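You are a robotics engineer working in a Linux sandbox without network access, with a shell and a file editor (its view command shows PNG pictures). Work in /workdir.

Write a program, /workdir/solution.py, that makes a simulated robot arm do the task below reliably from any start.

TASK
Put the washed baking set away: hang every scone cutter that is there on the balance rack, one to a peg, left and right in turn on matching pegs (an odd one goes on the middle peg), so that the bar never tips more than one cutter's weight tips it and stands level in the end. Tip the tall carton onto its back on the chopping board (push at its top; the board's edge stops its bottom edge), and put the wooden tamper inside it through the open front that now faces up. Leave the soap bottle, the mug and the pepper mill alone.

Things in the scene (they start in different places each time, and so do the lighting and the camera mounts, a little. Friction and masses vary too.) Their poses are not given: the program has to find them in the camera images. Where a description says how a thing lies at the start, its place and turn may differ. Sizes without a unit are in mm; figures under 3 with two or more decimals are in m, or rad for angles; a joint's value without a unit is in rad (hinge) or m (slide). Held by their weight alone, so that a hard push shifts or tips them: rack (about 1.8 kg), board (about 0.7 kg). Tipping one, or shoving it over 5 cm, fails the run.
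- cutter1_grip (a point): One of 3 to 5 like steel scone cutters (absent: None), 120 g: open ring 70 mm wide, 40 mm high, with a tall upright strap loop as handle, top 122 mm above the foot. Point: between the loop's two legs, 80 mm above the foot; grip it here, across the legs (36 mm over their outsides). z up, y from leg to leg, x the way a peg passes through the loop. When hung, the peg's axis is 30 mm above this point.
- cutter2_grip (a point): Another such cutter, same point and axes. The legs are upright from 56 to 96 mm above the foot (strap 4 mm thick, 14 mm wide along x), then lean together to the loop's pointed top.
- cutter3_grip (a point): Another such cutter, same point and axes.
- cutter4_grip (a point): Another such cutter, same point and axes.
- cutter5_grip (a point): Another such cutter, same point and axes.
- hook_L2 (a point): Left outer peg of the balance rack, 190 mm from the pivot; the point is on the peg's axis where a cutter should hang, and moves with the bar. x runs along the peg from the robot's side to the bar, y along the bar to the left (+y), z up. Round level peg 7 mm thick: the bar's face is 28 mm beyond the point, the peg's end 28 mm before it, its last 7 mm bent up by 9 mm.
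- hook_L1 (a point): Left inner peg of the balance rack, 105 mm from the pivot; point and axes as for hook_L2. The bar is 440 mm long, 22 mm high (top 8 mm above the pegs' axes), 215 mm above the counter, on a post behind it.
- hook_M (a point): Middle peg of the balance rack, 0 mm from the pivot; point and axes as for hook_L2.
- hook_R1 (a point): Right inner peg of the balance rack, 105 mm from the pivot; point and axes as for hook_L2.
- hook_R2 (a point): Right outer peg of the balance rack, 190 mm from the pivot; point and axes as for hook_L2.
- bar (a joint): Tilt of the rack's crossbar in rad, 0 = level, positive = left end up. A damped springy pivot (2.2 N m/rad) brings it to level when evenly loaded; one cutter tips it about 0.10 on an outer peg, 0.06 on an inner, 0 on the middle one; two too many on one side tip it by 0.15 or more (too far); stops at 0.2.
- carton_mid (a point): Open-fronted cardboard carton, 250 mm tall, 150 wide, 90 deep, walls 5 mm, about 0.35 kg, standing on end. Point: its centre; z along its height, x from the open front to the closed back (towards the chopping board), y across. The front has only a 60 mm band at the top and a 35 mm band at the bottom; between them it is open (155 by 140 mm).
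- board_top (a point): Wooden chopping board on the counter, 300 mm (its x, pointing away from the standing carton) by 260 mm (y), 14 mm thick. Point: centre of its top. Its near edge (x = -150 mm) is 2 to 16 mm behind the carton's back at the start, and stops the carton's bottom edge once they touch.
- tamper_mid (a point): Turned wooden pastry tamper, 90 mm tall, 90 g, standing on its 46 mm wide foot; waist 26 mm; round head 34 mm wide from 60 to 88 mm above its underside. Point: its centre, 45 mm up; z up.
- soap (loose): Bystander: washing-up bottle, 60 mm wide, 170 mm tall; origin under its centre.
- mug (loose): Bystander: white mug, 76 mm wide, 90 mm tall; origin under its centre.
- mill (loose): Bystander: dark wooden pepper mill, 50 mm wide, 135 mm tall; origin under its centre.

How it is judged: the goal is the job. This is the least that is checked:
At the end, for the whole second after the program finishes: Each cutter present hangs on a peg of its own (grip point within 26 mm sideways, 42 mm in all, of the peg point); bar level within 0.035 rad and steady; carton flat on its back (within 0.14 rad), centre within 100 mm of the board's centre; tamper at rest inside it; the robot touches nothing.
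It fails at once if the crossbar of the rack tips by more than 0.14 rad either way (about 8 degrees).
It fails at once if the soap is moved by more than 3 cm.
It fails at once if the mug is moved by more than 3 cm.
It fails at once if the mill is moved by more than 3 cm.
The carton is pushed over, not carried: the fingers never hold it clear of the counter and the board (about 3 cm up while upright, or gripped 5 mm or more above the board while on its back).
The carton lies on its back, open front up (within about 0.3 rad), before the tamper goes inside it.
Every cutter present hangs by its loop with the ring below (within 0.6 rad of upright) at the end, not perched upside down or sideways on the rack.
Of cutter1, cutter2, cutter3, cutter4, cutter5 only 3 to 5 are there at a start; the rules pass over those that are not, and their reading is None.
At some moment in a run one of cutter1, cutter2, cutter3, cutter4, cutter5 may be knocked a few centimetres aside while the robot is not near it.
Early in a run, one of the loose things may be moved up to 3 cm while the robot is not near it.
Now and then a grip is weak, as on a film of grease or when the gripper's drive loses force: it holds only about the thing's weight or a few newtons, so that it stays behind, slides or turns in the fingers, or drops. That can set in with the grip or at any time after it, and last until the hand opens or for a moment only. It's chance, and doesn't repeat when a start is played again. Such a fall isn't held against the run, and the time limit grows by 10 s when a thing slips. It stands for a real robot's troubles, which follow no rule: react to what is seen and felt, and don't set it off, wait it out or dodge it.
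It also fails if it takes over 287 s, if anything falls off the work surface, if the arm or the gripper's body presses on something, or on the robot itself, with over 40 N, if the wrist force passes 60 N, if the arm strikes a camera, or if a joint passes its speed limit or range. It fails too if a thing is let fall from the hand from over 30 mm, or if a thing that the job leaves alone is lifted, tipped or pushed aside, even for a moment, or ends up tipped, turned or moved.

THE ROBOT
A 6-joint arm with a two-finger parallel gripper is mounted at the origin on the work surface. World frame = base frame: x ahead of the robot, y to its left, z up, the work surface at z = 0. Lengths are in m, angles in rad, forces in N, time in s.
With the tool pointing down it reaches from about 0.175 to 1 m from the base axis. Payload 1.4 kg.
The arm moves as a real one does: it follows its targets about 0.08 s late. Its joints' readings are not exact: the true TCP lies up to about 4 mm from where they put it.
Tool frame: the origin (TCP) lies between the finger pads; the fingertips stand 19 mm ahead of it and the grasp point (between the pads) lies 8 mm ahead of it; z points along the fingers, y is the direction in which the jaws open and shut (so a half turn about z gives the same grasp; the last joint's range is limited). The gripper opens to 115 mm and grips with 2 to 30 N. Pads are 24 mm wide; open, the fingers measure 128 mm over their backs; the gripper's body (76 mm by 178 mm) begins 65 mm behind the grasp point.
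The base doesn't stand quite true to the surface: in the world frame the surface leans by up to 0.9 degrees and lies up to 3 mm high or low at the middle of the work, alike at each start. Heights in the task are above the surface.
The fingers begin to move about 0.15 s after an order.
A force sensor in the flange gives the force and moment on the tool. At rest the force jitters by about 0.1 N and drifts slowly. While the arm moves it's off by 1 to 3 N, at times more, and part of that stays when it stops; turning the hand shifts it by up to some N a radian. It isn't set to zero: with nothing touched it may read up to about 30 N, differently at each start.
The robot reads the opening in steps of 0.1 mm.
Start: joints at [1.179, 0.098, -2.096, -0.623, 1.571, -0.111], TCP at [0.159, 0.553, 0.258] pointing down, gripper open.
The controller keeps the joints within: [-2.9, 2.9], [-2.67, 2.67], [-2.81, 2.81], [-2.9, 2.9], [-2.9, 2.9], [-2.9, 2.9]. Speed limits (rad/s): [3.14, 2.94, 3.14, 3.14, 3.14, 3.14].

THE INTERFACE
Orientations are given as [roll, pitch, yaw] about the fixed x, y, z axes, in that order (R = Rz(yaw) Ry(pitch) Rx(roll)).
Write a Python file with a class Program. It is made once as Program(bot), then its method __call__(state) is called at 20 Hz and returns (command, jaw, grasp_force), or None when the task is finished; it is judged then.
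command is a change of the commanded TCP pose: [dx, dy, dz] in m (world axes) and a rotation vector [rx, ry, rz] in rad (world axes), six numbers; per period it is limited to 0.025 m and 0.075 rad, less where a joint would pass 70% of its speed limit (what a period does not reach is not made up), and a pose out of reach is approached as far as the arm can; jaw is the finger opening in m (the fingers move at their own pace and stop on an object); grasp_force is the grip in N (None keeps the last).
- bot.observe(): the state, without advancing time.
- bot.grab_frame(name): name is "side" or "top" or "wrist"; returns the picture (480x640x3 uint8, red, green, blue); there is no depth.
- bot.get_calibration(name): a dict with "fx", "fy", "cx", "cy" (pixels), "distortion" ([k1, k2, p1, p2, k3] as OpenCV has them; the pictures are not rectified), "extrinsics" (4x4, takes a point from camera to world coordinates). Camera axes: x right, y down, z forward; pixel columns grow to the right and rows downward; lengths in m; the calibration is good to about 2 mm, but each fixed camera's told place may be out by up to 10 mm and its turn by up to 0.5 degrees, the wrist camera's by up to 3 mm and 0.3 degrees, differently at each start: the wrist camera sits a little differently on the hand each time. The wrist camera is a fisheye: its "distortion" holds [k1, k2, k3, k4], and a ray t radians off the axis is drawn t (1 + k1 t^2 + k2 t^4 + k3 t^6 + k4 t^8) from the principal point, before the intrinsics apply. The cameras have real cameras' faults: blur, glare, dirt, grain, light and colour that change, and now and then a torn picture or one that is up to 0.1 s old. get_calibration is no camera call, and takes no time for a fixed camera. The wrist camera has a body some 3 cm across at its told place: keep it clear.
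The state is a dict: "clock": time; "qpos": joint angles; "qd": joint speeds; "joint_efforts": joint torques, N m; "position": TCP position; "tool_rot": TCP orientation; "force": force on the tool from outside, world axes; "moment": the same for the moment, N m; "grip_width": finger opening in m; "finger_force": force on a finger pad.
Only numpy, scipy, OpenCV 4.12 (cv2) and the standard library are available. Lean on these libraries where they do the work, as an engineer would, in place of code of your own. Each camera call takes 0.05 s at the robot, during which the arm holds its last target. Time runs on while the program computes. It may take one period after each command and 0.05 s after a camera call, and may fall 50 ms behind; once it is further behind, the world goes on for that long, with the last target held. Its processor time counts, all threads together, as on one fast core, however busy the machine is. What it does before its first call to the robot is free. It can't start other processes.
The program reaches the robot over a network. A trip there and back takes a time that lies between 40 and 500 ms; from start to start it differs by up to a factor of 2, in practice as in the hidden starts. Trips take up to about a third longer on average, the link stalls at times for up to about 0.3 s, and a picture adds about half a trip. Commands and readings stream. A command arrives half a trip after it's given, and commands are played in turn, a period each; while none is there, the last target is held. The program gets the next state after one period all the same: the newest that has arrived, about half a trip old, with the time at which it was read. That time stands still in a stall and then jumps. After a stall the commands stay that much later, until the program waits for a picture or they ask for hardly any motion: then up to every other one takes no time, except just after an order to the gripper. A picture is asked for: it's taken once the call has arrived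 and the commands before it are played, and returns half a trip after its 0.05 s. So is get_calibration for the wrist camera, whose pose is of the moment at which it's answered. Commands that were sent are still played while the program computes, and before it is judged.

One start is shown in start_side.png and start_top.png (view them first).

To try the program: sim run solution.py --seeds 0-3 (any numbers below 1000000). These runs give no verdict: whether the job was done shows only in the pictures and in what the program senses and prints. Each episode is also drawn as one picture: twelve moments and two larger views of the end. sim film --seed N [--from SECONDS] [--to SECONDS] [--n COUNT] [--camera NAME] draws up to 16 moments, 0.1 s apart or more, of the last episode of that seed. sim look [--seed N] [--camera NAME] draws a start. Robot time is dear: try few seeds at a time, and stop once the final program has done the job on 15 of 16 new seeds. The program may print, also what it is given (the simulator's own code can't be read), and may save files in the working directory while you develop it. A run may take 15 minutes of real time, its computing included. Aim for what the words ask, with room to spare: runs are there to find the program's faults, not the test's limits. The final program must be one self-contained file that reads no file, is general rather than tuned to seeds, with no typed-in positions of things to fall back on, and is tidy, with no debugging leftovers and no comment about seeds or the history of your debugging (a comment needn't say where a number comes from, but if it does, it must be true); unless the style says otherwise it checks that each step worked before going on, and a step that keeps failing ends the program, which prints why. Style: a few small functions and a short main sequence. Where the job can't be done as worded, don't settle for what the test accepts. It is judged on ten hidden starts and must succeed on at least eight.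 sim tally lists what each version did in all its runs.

View /workdir/start_side.png

View /workdir/start_top.png

```bash
cd /workdir; ls -la; sim --help; sim run --help; sim look --help; sim film --help; nproc; python3 -V; python3 -c "import scipy,numpy;print(scipy.__version__,numpy.__version__)"; pip list 2>/dev/null
```

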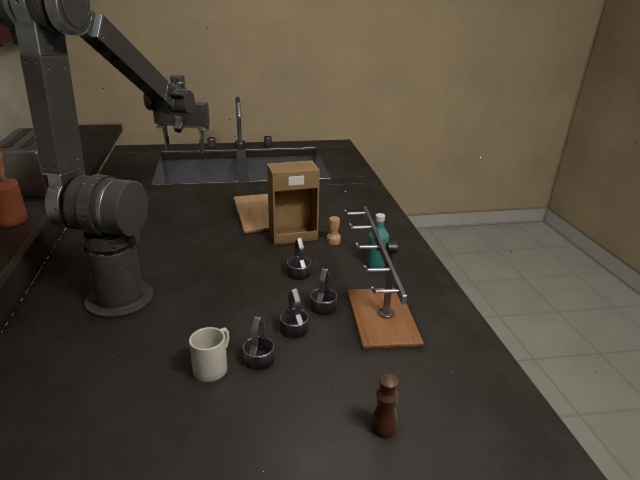

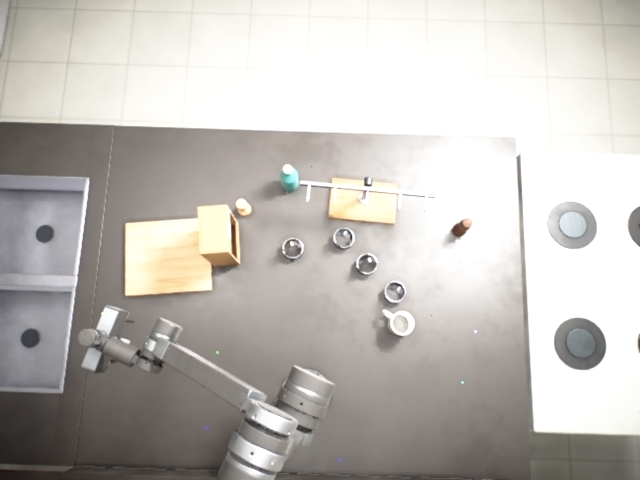

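```text
total 524
drwxr-xr-x  3 agent agent   4096 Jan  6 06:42 .
drwxr-xr-x 23 root  root    4096 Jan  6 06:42 ..
drwxr-xr-x  2 agent agent   4096 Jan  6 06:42 pics
-rw-r--r--  1 agent agent 278807 Jan  1  1970 start_side.png
-rw-r--r--  1 agent agent 238975 Jan  1  1970 start_top.png
usage: sim [-h] {run,look,film,tally} ...

positional arguments:
  {run,look,film,tally}

options:
  -h, --help            show this help message and exit
usage: sim run [-h] [--seeds SEEDS] [--film] program

positional arguments:
  program

options:
  -h, --help     show this help message and exit
  --seeds SEEDS
  --film
usage: sim look [-h] [--seed SEED] [--camera CAMERA]

options:
  -h, --help       show this help message and exit
  --seed SEED
  --camera CAMERA
usage: sim film [-h] [--seed SEED] [--from START] [--to STOP] [--n N]
                [--camera CAMERA]

options:
  -h, --help       show this help message and exit
  --seed SEED
  --from START
  --to STOP
  --n N
  --camera CAMERA
4
Python 3.13.15
1.16.1 2.3.5
```

```bash
cd /workdir; sim tally; for s in 1 2 3 4 5 6; do sim look --seed $s --camera top; sim look --seed $s --camera side; done; sim look --seed 1 --camera wrist; ls pics
```

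```text
no runs yet
picture: /workdir/pics/look_1.png
picture: /workdir/pics/look_2.png
picture: /workdir/pics/look_3.png
picture: /workdir/pics/look_4.png
picture: /workdir/pics/look_5.png
picture: /workdir/pics/look_6.png
picture: /workdir/pics/look_7.png
picture: /workdir/pics/look_8.png
picture: /workdir/pics/look_9.png
picture: /workdir/pics/look_10.png
picture: /workdir/pics/look_11.png
picture: /workdir/pics/look_12.png
picture: /workdir/pics/look_13.png
look_1.png
look_10.png
look_11.png
look_12.png
look_13.png
look_2.png
look_3.png
look_4.png
look_5.png
look_6.png
look_7.png
look_8.png
look_9.png
```

```bash
cd /workdir; python3 -c "
import cv2,numpy as np
I=[cv2.imread(f'pics/look_{i}.png') for i in range(1,14)]
print([i.shape for i in I])
cv2.imwrite('m_top.png',np.vstack([np.hstack(I[0:6:2]),np.hstack(I[6:12:2])]))
cv2.imwrite('m_side.png',np.vstack([np.hstack(I[1:6:2]),np.hstack(I[7:12:2])]))
"
```

View /workdir/m_top.png

View /workdir/m_side.png

View /workdir/pics/look_13.png

```text
[(480, 640, 3), (480, 640, 3), (480, 640, 3), (480, 640, 3), (480, 640, 3), (480, 640, 3), (480, 640, 3), (480, 640, 3), (480, 640, 3), (480, 640, 3), (480, 640, 3), (480, 640, 3), (480, 640, 3)]
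```

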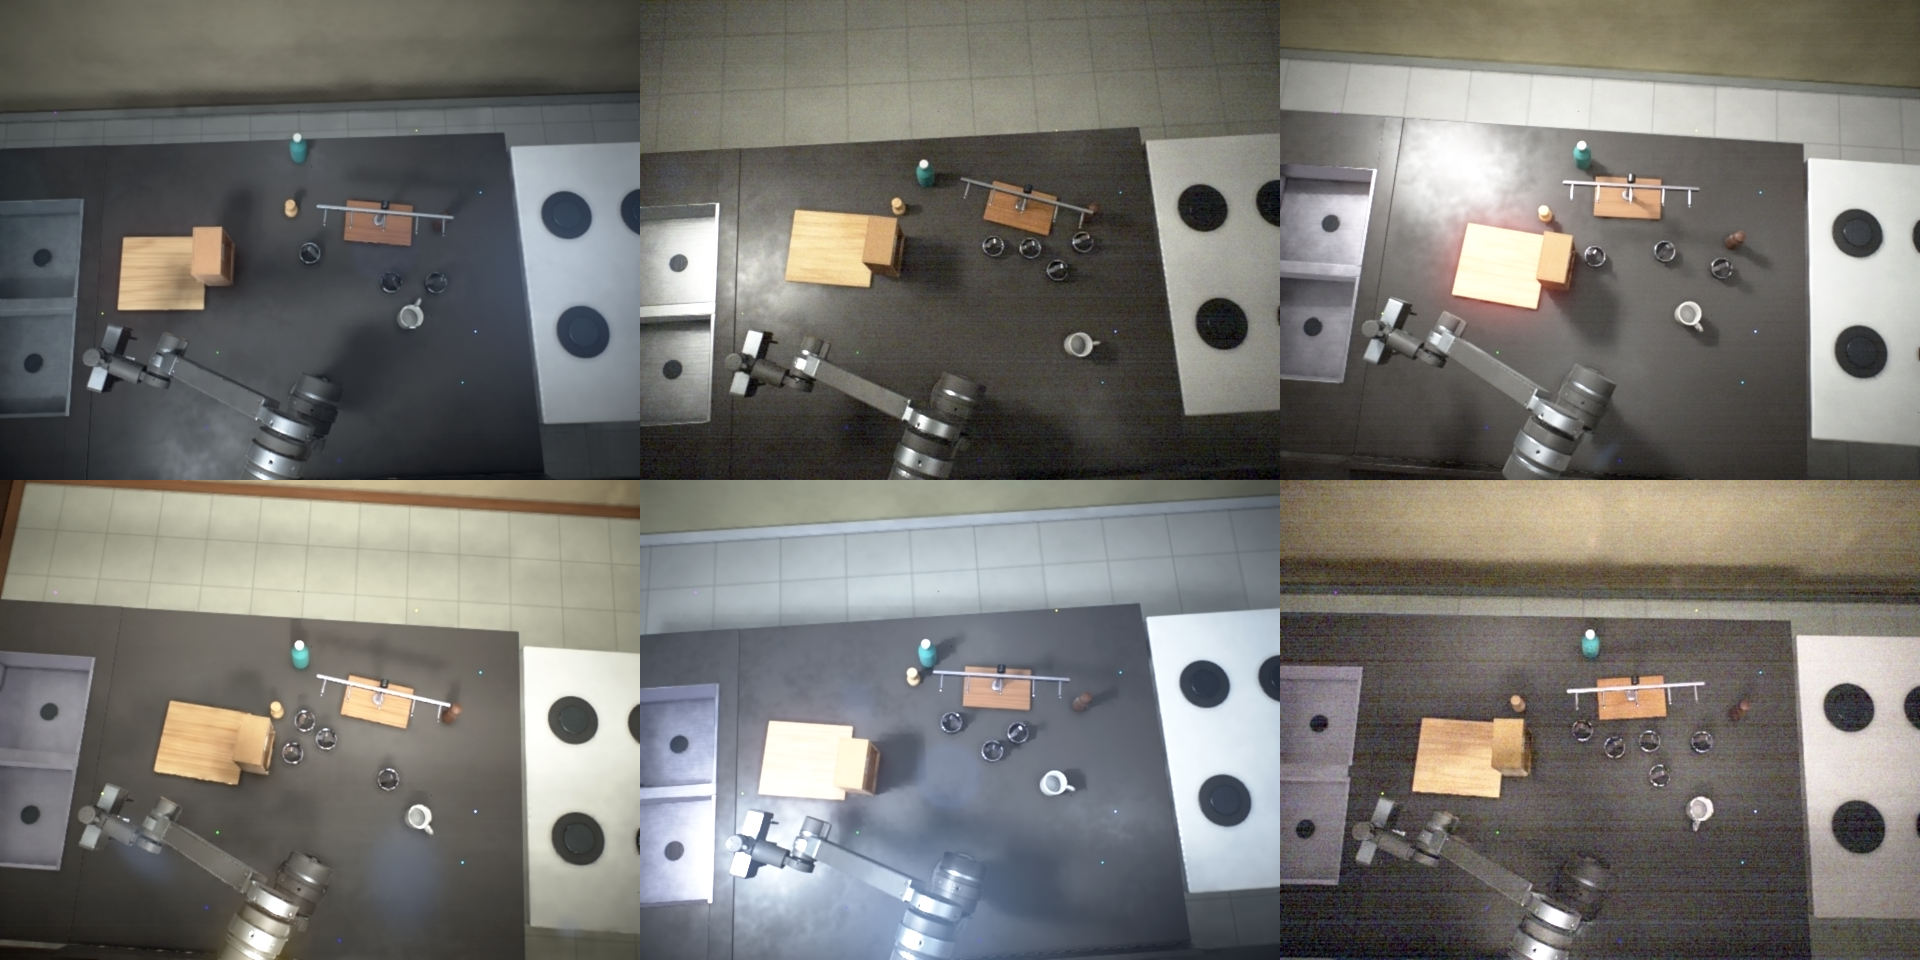

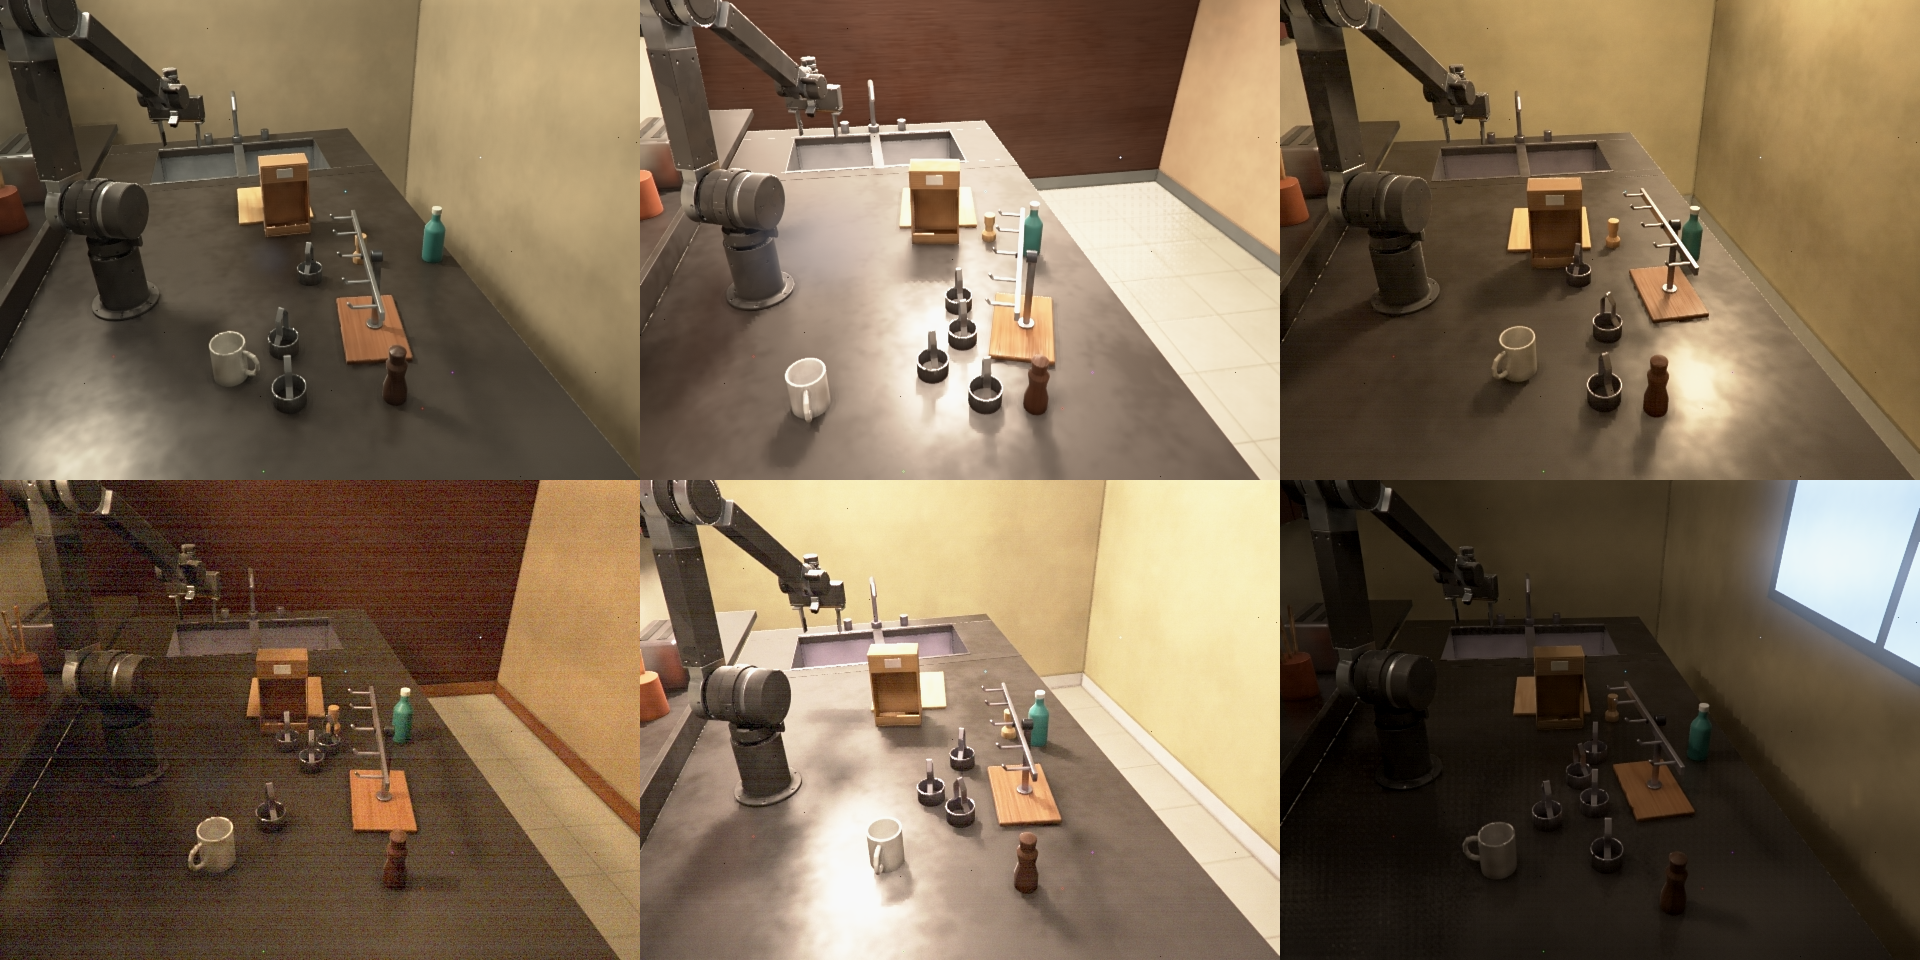

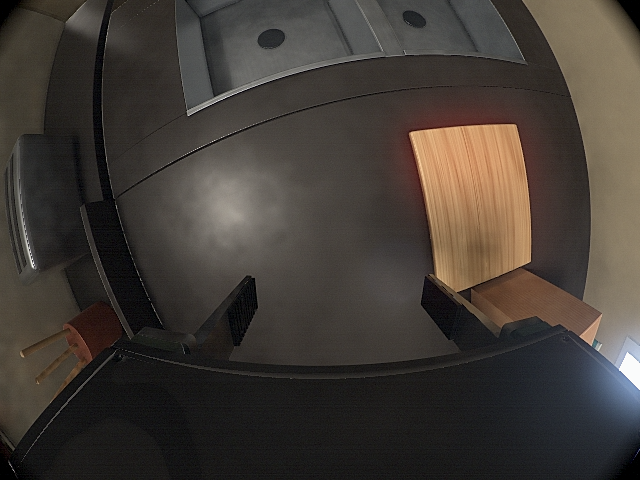

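```bash
mkdir -p /workdir/data; cd /workdir; cat > probe0.py <<'EOF'
import numpy as np, pickle, time
from scipy.spatial.transform import Rotation as Rot
np.set_printoptions(precision=4,suppress=True)
class Program:
    def __init__(s,bot):
        s.bot=bot; s.g=s.main()
    def __call__(s,st):
        s.st=st
        return next(s.g,None)
    def main(s):
        st=s.st
        print(st)
        R=Rot.from_euler('xyz',st['tool_rot']).as_matrix() if np.size(st['tool_rot'])==3 else st['tool_rot']
        print(R)
        for n in ['top','side','wrist']:
            t=s.bot.observe()['clock']
            c=s.bot.get_calibration(n); print(n,c); print('dt',s.bot.observe()['clock']-t)
        T=np.eye(4);T[:3,:3]=R;T[:3,3]=st['position']
        print(np.linalg.inv(T)@np.array(c['extrinsics']))
        for i in range(3):
            yield np.zeros(6),0.115,None
            print(s.st['clock'])
EOF
sim run probe0.py --seeds 1
```

```text
seed 1: ran (1.52 s)
  peaks (forces smoothed over 0.04 s; joint_speed as a share of its limit): {'wrist_N': 0.02, 'joint_speed': 0.0}
  printed:
    {'clock': 0.0, 'qpos': array([ 1.1786,  0.0979, -2.0957, -0.6224,  1.5708, -0.1114]), 'qd': array([ 0.0001,  0.0001, -0.0007, -0.0003,  0.001 ,  0.0009]), 'joint_efforts': array([ -0.0092, -20.8111,  15.2928,  -2.3037,   0.0238,   0.0254]), 'position': array([0.1593, 0.5524, 0.2574]), 'tool_rot': array([-3.1415,  0.0004,  1.29  ]), 'force': array([  1.9502, -13.0526,  -5.8404]), 'moment': array([-0.1454,  0.0458, -0.1436]), 'finger_force': 0.0, 'grip_width': 0.11513}
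    [[ 0.2771  0.9608 -0.0002]
     [ 0.9608 -0.2771 -0.0004]
     [-0.0004 -0.0001 -1.    ]]
    top {'fx': 537.22, 'fy': 537.22, 'cx': 319.5, 'cy': 239.5, 'distortion': array([0., 0., 0., 0., 0.]), 'extrinsics': array([[-0.0324, -0.9748,  0.2208,  0.1212],
           [-0.9995,  0.0327, -0.0023, -0.017 ],
           [-0.005 , -0.2207, -0.9753,  1.878 ],
           [ 0.    ,  0.    ,  0.    ,  1.    ]])}
    dt 0.0
    side {'fx': 500.2, 'fy': 500.2, 'cx': 316.6, 'cy': 238.5, 'distortion': array([0.069, 0.   , 0.   , 0.   , 0.   ]), 'extrinsics': array([[ 0.9817, -0.1166,  0.1507,  0.3206],
           [-0.1887, -0.4854,  0.8537, -1.1831],
           [-0.0264, -0.8665, -0.4985,  0.8073],
           [ 0.    ,  0.    ,  0.    ,  1.    ]])}
    dt 0.0
    wrist {'fx': 246.68800000000002, 'fy': 246.68000000000004, 'cx': 319.104, 'cy': 249.38000000000002, 'distortion': array([-0.0226,  0.0027, -0.0017, -0.    ]), 'extrinsics': array([[ 0.9609, -0.2679, -0.0699,  0.1607],
           [-0.2769, -0.9304, -0.2404,  0.621 ],
           [-0.0006,  0.2503, -0.9682,  0.3887],
           [ 0.    ,  0.    ,  0.    ,  1.    ]])}
    dt 0.025
    [[ 0.0003 -0.9683 -0.2499  0.0662]
     [ 1.      0.0004 -0.0005 -0.0177]
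     [ 0.0006 -0.2499  0.9683 -0.1313]
     [ 0.      0.      0.      1.    ]]
    0.075
    0.1167
    0.1667
seed 1 drawn, picture: /workdir/pics/film_1_1.png
1 run
```

```bash
cd /workdir; cat > probe1.py <<'EOF'
import numpy as np, pickle, time
from scipy.spatial.transform import Rotation as Rot
np.set_printoptions(precision=4,suppress=True)
def down(y): return Rot.from_euler('xyz',[np.pi,0,y])
class Program:
    def __init__(s,bot):
        s.bot=bot; s.g=s.main(); s.views=[]
    def __call__(s,st):
        s.st=st
        return next(s.g,None)
    def move(s,p,R,v=0.3):
        p=np.array(p,float); d=p-s.p; r=(R*s.R.inv()).as_rotvec()
        n=int(max(np.linalg.norm(d)/v,np.linalg.norm(r)/0.9,0.3)*1.5*20)
        u=np.linspace(0,1,n+1);u=u*u*(3-2*u)
        for k in np.diff(u): yield np.r_[d*k,r*k],0.115,None
        s.p=p;s.R=R
        for k in range(6): yield np.zeros(6),0.115,None
    def snap(s,n):
        t=s.bot.observe()['clock']
        im=s.bot.grab_frame(n); t1=s.bot.observe()['clock'];c=s.bot.get_calibration(n); st=s.bot.observe()
        s.views.append(dict(name=n,im=im,cal=c,st=st))
        if n=='wrist': print(n,round(t,2),round(t1,2),round(st['clock'],2),st['position']-s.p,st['qpos'],st['force'])
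    def main(s):
        s.p=s.st['position'].copy(); s.R=Rot.from_euler('xyz',s.st['tool_rot'])
        for n in ['top','top','side','side']: s.snap(n)
        yield from s.move(s.p+[0,0,.12],s.R)
        for p,y in [((.36,.45,.38),0),((.42,.15,.38),0),((.42,-.02,.30),0),((.42,-.18,.30),0),((.42,-.34,.30),0),((.52,-.18,.30),0)]:
            yield from s.move(p,down(y)); s.snap('wrist')
        f='data/d_%d.pkl'%int(abs(s.views[0]['cal']['extrinsics'][0,3])*1e4)
        pickle.dump(s.views,open('/workdir/'+f,'wb')); print(f)
EOF
sim run probe1.py --seeds 1-6
```

```text
seed 1: ran (12.46 s)
  peaks (forces smoothed over 0.04 s; joint_speed as a share of its limit): {'wrist_N': 1.42, 'joint_speed': 0.23}
  printed:
    wrist 3.73 3.87 3.91 [ 0.0001 -0.0001  0.0001] [ 0.7848 -0.0406 -1.9278 -0.3168  1.5704  0.7852] [ -6.2334 -12.0724  -5.9305]
    wrist 5.71 5.83 5.88 [-0.0002  0.0002 -0.0002] [ 0.1998 -0.371  -2.1903 -0.2486  1.5705  0.1994] [ -6.7494 -13.0719  -5.7324]
    wrist 7.08 7.2 7.25 [0.     0.0005 0.0001] [-0.199  -0.3622 -2.3761 -0.4435  1.5708 -0.2001] [ -6.8644 -13.0195  -5.8488]
    wrist 8.35 8.47 8.51 [0.0002 0.0006 0.0006] [-0.5441 -0.2574 -2.3054 -0.4787  1.571  -0.5452] [ -6.5244 -12.9824  -5.5937]
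    wrist 9.62 9.72 9.78 [-0.0001  0.0006  0.0007] [-0.7986 -0.0449 -2.1281 -0.5141  1.5711 -0.7991] [ -6.4123 -12.3708  -5.5124]
    wrist 10.97 11.1 11.14 [-0.0002 -0.0001  0.0004] [-0.4502 -0.0202 -2.1049 -0.5149  1.5711 -0.4495] [ -5.9084 -12.4816  -6.1609]
    data/d_1211.pkl
seed 2: ran (12.66 s)
  peaks (forces smoothed over 0.04 s; joint_speed as a share of its limit): {'wrist_N': 1.44, 'joint_speed': 0.23}
  printed:
    wrist 3.92 4.03 4.08 [ 0.0001 -0.0001  0.0001] [ 0.7848 -0.0406 -1.9278 -0.3168  1.5704  0.7852] [ -3.5893  -6.4466 -19.2897]
    wrist 5.88 6.0 6.06 [-0.0002  0.0002 -0.0001] [ 0.1998 -0.3709 -2.1902 -0.2487  1.5705  0.1994] [ -3.4363  -6.5358 -19.0073]
    wrist 7.26 7.38 7.42 [0.     0.0005 0.0001] [-0.199  -0.3621 -2.3761 -0.4435  1.5708 -0.2001] [ -3.8105  -6.0134 -19.6111]
    wrist 8.53 8.65 8.69 [0.0002 0.0005 0.0005] [-0.5442 -0.2572 -2.3054 -0.4787  1.5711 -0.5452] [ -3.5667  -6.9367 -19.7441]
    wrist 9.79 9.93 9.97 [-0.0001  0.0006  0.0006] [-0.7986 -0.0448 -2.1282 -0.5141  1.5711 -0.7991] [ -2.9081  -6.7352 -20.0268]
    wrist 11.18 11.3 11.34 [-0.0003 -0.      0.0002] [-0.4501 -0.0202 -2.1052 -0.5149  1.5711 -0.4495] [ -3.4529  -6.4798 -19.3738]
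    data/d_1361.pkl
seed 3: ran (13.03 s)
  peaks (forces smoothed over 0.04 s; joint_speed as a share of its limit): {'wrist_N': 1.44, 'joint_speed': 0.23}
  printed:
    wrist 3.92 4.06 4.12 [ 0.0001 -0.0001  0.0001] [ 0.7848 -0.0406 -1.9278 -0.3168  1.5704  0.7852] [ 6.0653 -2.1436  0.4096]
    wrist 5.92 6.08 6.15 [-0.0002  0.0002 -0.0001] [ 0.1998 -0.3709 -2.1901 -0.2486  1.5705  0.1994] [ 6.7254 -1.7956  0.1423]
    wrist 7.32 7.57 7.63 [0.0001 0.0005 0.0001] [-0.1989 -0.3622 -2.3761 -0.4436  1.5708 -0.2001] [ 6.9895 -2.6793 -0.2426]
    wrist 8.74 8.88 8.96 [0.0002 0.0005 0.0006] [-0.5441 -0.2574 -2.3054 -0.4788  1.571  -0.5452] [ 6.7073 -2.096   0.1162]
    wrist 10.06 10.21 10.28 [-0.0002  0.0006  0.0006] [-0.7986 -0.0449 -2.1283 -0.5141  1.5711 -0.7991] [ 7.0088 -2.7432  0.0214]
    wrist 11.47 11.64 11.71 [-0.0001  0.0001  0.0002] [-0.4496 -0.0199 -2.105  -0.5149  1.571  -0.4495] [ 6.0051 -2.1292  0.1902]
    data/d_1487.pkl
seed 4: ran (13.18 s)
  peaks (forces smoothed over 0.04 s; joint_speed as a share of its limit): {'wrist_N': 1.47, 'joint_speed': 0.23}
  printed:
    wrist 3.92 4.21 4.28 [ 0.0002 -0.      0.0002] [ 0.7848 -0.0406 -1.9276 -0.3168  1.5704  0.7852] [-15.7367   5.3671  -4.6201]
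    wrist 6.08 6.24 6.31 [-0.0002  0.0002 -0.0002] [ 0.1998 -0.3709 -2.1902 -0.2487  1.5705  0.1994] [-15.3057   4.6367  -4.9432]
    wrist 7.51 7.67 7.75 [0.     0.0005 0.0001] [-0.199  -0.3621 -2.3761 -0.4435  1.5708 -0.2001] [-15.3843   5.0875  -5.6775]
    wrist 8.85 9.02 9.09 [0.0002 0.0006 0.0006] [-0.544  -0.2574 -2.3054 -0.4788  1.571  -0.5452] [-15.2768   4.6516  -4.6257]
    wrist 10.19 10.35 10.43 [-0.0001  0.0006  0.0007] [-0.7985 -0.045  -2.1283 -0.5141  1.5711 -0.7991] [-15.6627   5.0091  -4.9555]
    wrist 11.62 11.78 11.85 [-0.0001 -0.0002  0.0006] [-0.4502 -0.0202 -2.1047 -0.5149  1.5711 -0.4495] [-15.0848   5.0242  -4.4789]
    data/d_1230.pkl
seed 5: ran (12.67 s)
  peaks (forces smoothed over 0.04 s; joint_speed as a share of its limit): {'wrist_N': 1.34, 'joint_speed': 0.23}
  printed:
    wrist 3.96 4.08 4.11 [ 0.0001 -0.0001  0.0001] [ 0.7848 -0.0406 -1.9278 -0.3168  1.5704  0.7852] [  7.5182 -18.1244  -2.6416]
    wrist 5.92 6.03 6.08 [-0.0002  0.0002 -0.0002] [ 0.1998 -0.371  -2.1903 -0.2486  1.5705  0.1994] [  8.3962 -17.4562  -2.9243]
    wrist 7.28 7.42 7.45 [0.     0.0005 0.    ] [-0.1991 -0.3621 -2.3762 -0.4435  1.5708 -0.2001] [  7.3323 -18.0032  -3.5442]
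    wrist 8.55 8.67 8.72 [0.0002 0.0005 0.0006] [-0.5441 -0.2574 -2.3054 -0.4788  1.571  -0.5452] [  8.4486 -17.6524  -2.8001]
    wrist 9.82 9.94 9.98 [-0.0001  0.0006  0.0007] [-0.7986 -0.0449 -2.1282 -0.5141  1.571  -0.7991] [  8.0592 -17.6308  -3.2382]
    wrist 11.18 11.31 11.35 [-0.0002 -0.0001  0.0005] [-0.4501 -0.0203 -2.1049 -0.5149  1.5711 -0.4495] [  8.361  -17.7329  -3.1685]
    data/d_1332.pkl
seed 6: ran (13.02 s)
  peaks (forces smoothed over 0.04 s; joint_speed as a share of its limit): {'wrist_N': 2.59, 'joint_speed': 0.23}
  printed:
    wrist 3.87 4.06 4.12 [ 0.0001 -0.0001  0.0001] [ 0.7848 -0.0405 -1.9277 -0.3168  1.5704  0.7852] [-3.9577 12.0488  2.0799]
    wrist 5.92 6.08 6.16 [-0.0002  0.0002 -0.0001] [ 0.1998 -0.3709 -2.1901 -0.2486  1.5705  0.1994] [-3.6026 12.317   2.1994]
    wrist 7.37 7.53 7.6 [0.     0.0005 0.0001] [-0.199  -0.3622 -2.3761 -0.4435  1.5708 -0.2001] [-3.4003 11.4554  2.0484]
    wrist 8.69 8.85 8.92 [0.0002 0.0006 0.0006] [-0.5441 -0.2574 -2.3054 -0.4788  1.5711 -0.5452] [-3.5482 12.0938  2.3764]
    wrist 10.0 10.18 10.25 [-0.0001  0.0006  0.0007] [-0.7985 -0.045  -2.1283 -0.5141  1.5711 -0.7991] [-3.9159 12.3279  2.3602]
    wrist 11.45 11.62 11.68 [-0.0001 -0.0002  0.0004] [-0.4502 -0.02   -2.1047 -0.5149  1.5711 -0.4495] [-3.4152 11.6084  2.0046]
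    data/d_1586.pkl
seed 1 drawn, picture: /workdir/pics/film_7_1.png
seed 2 drawn, picture: /workdir/pics/film_7_2.png
seed 3 drawn, picture: /workdir/pics/film_7_3.png
seed 4 drawn, picture: /workdir/pics/film_7_4.png
seed 5 drawn, picture: /workdir/pics/film_7_5.png
seed 6 drawn, picture: /workdir/pics/film_7_6.png
6 run
```

```bash
cd /workdir; cat > show.py <<'EOF'
import pickle,cv2,numpy as np,sys
ids={1:1211,2:1361,3:1487,4:1230,5:1332,6:1586}
def load(s): return pickle.load(open(f'data/d_{ids[s]}.pkl','rb'))
def mont(ims,n,f):
    ims=list(ims)
    while len(ims)%n: ims.append(ims[0]*0)
    cv2.imwrite(f,np.vstack([np.hstack(ims[i:i+n]) for i in range(0,len(ims),n)])[...,::-1])
if __name__=='__main__':
    mont([v['im'] for v in load(1)[4:]],3,'a.png')
    mont([load(s)[7]['im'] for s in ids],3,'b.png')
EOF
python3 show.py
```

View /workdir/a.png

View /workdir/b.png

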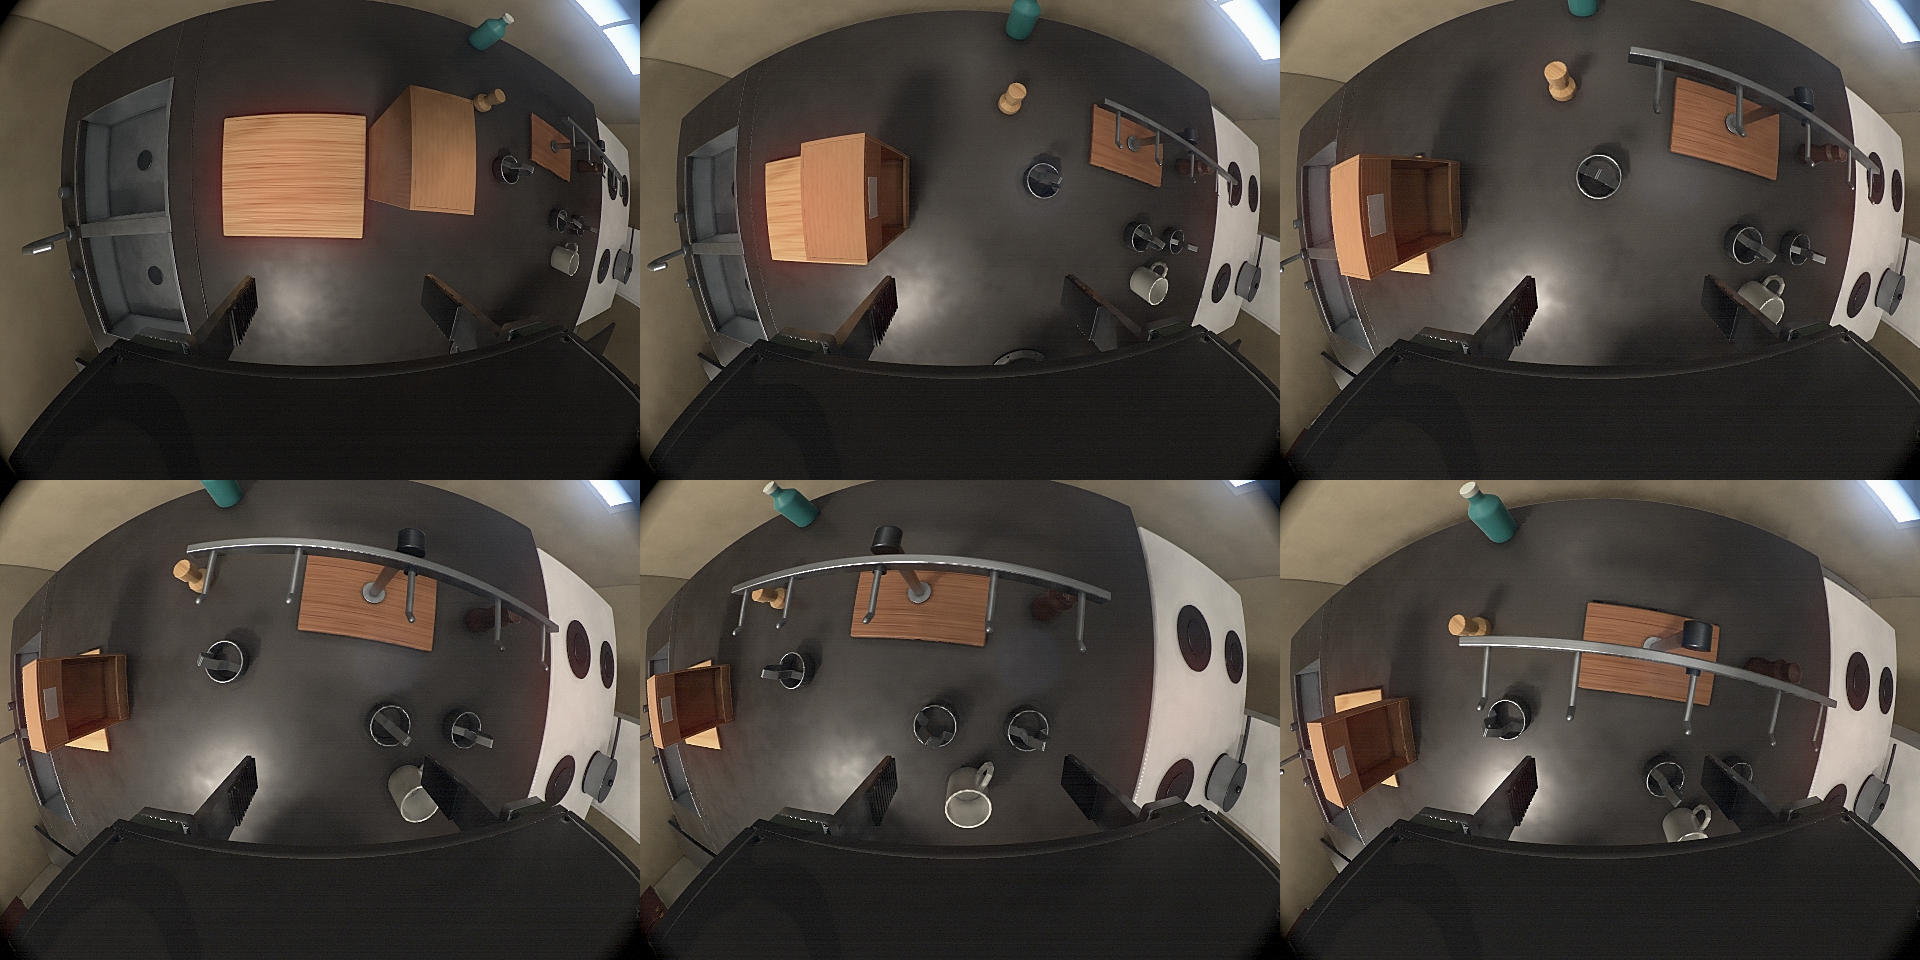

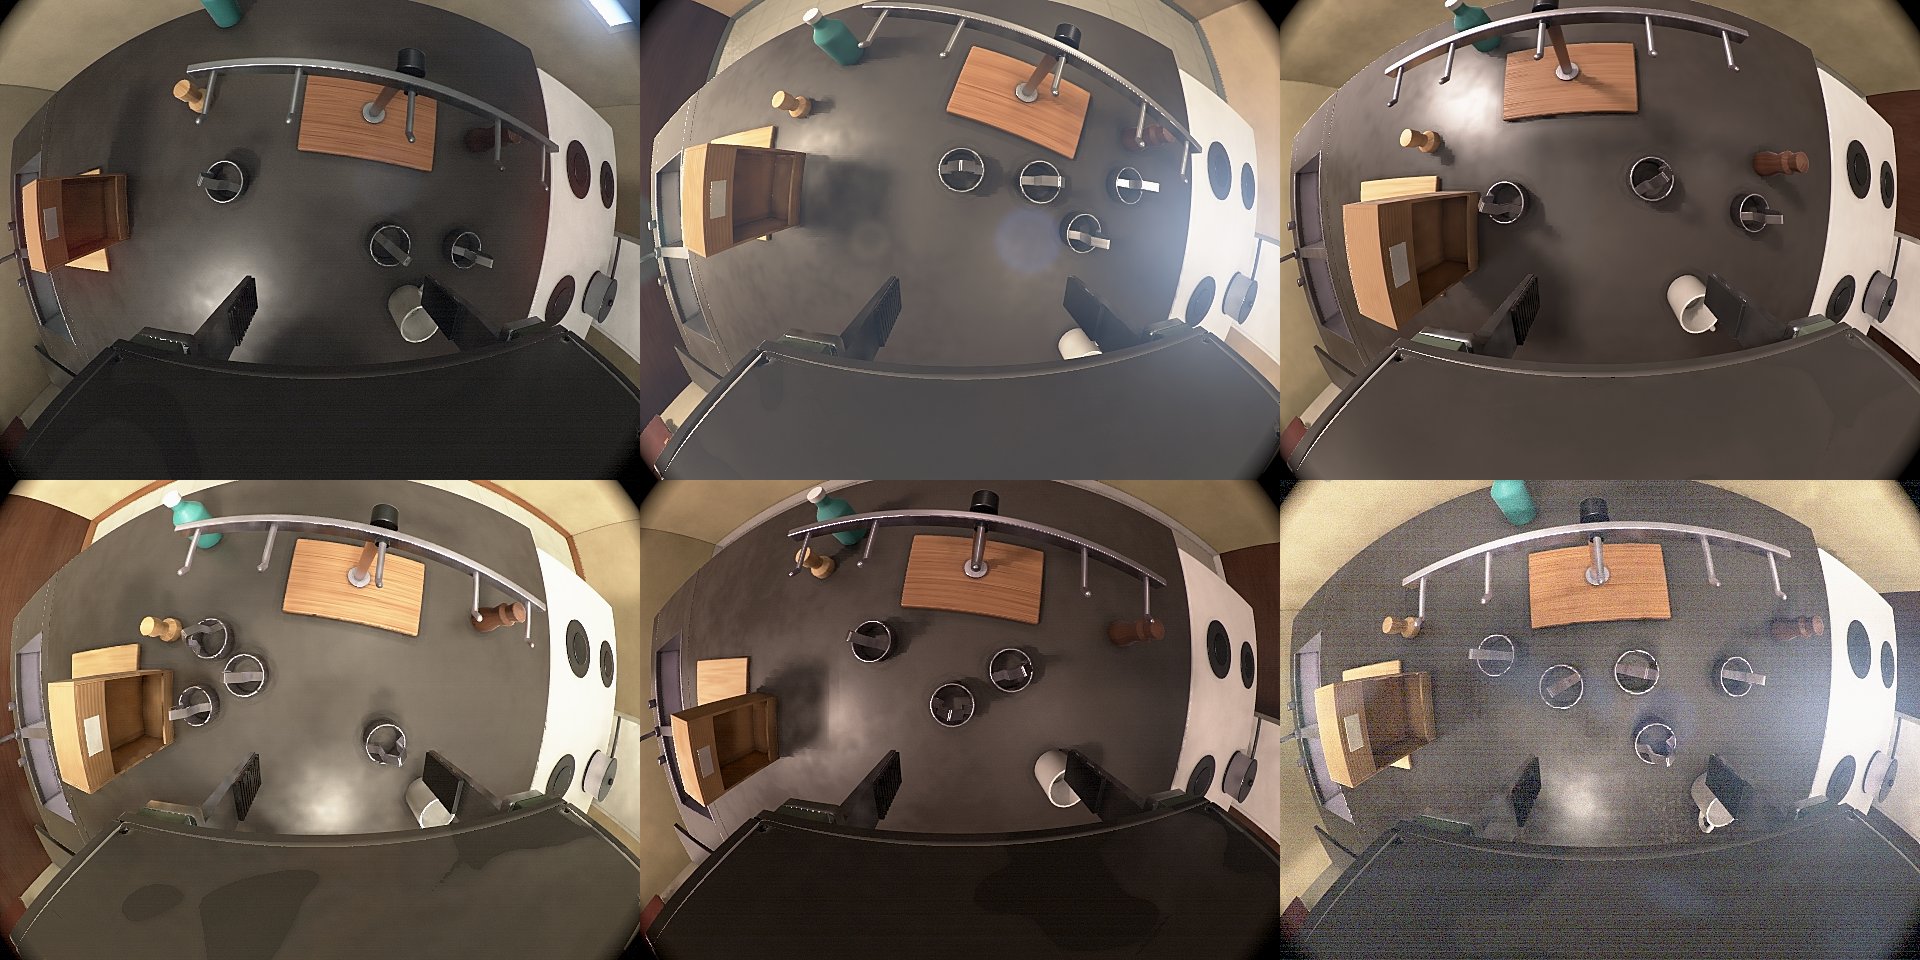

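```bash
cd /workdir; python3 -c "
from show import *
def crop(s,i,x,y,w=110,k=4): return cv2.resize(load(s)[i]['im'][y-w//2:y+w//2,x-w//2:x+w//2],None,fx=k,fy=k,interpolation=cv2.INTER_CUBIC)
mont([crop(1,6,318,177),crop(1,7,390,245),crop(1,8,295,245),crop(2,7,400,182),crop(5,7,312,225),crop(4,7,385,265),crop(6,7,375,265),crop(3,7,372,180),crop(2,2,345,340),crop(2,2,295,350),crop(2,7,490,185),crop(3,7,140,140)],4,'a.png')
mont([cv2.resize(load(4)[9]['im'][60:330],None,fx=3,fy=3,interpolation=cv2.INTER_CUBIC),cv2.resize(load(5)[8]['im'][0:270],None,fx=3,fy=3,interpolation=cv2.INTER_CUBIC)],1,'b.png')
"
```

View /workdir/a.png

View /workdir/b.png

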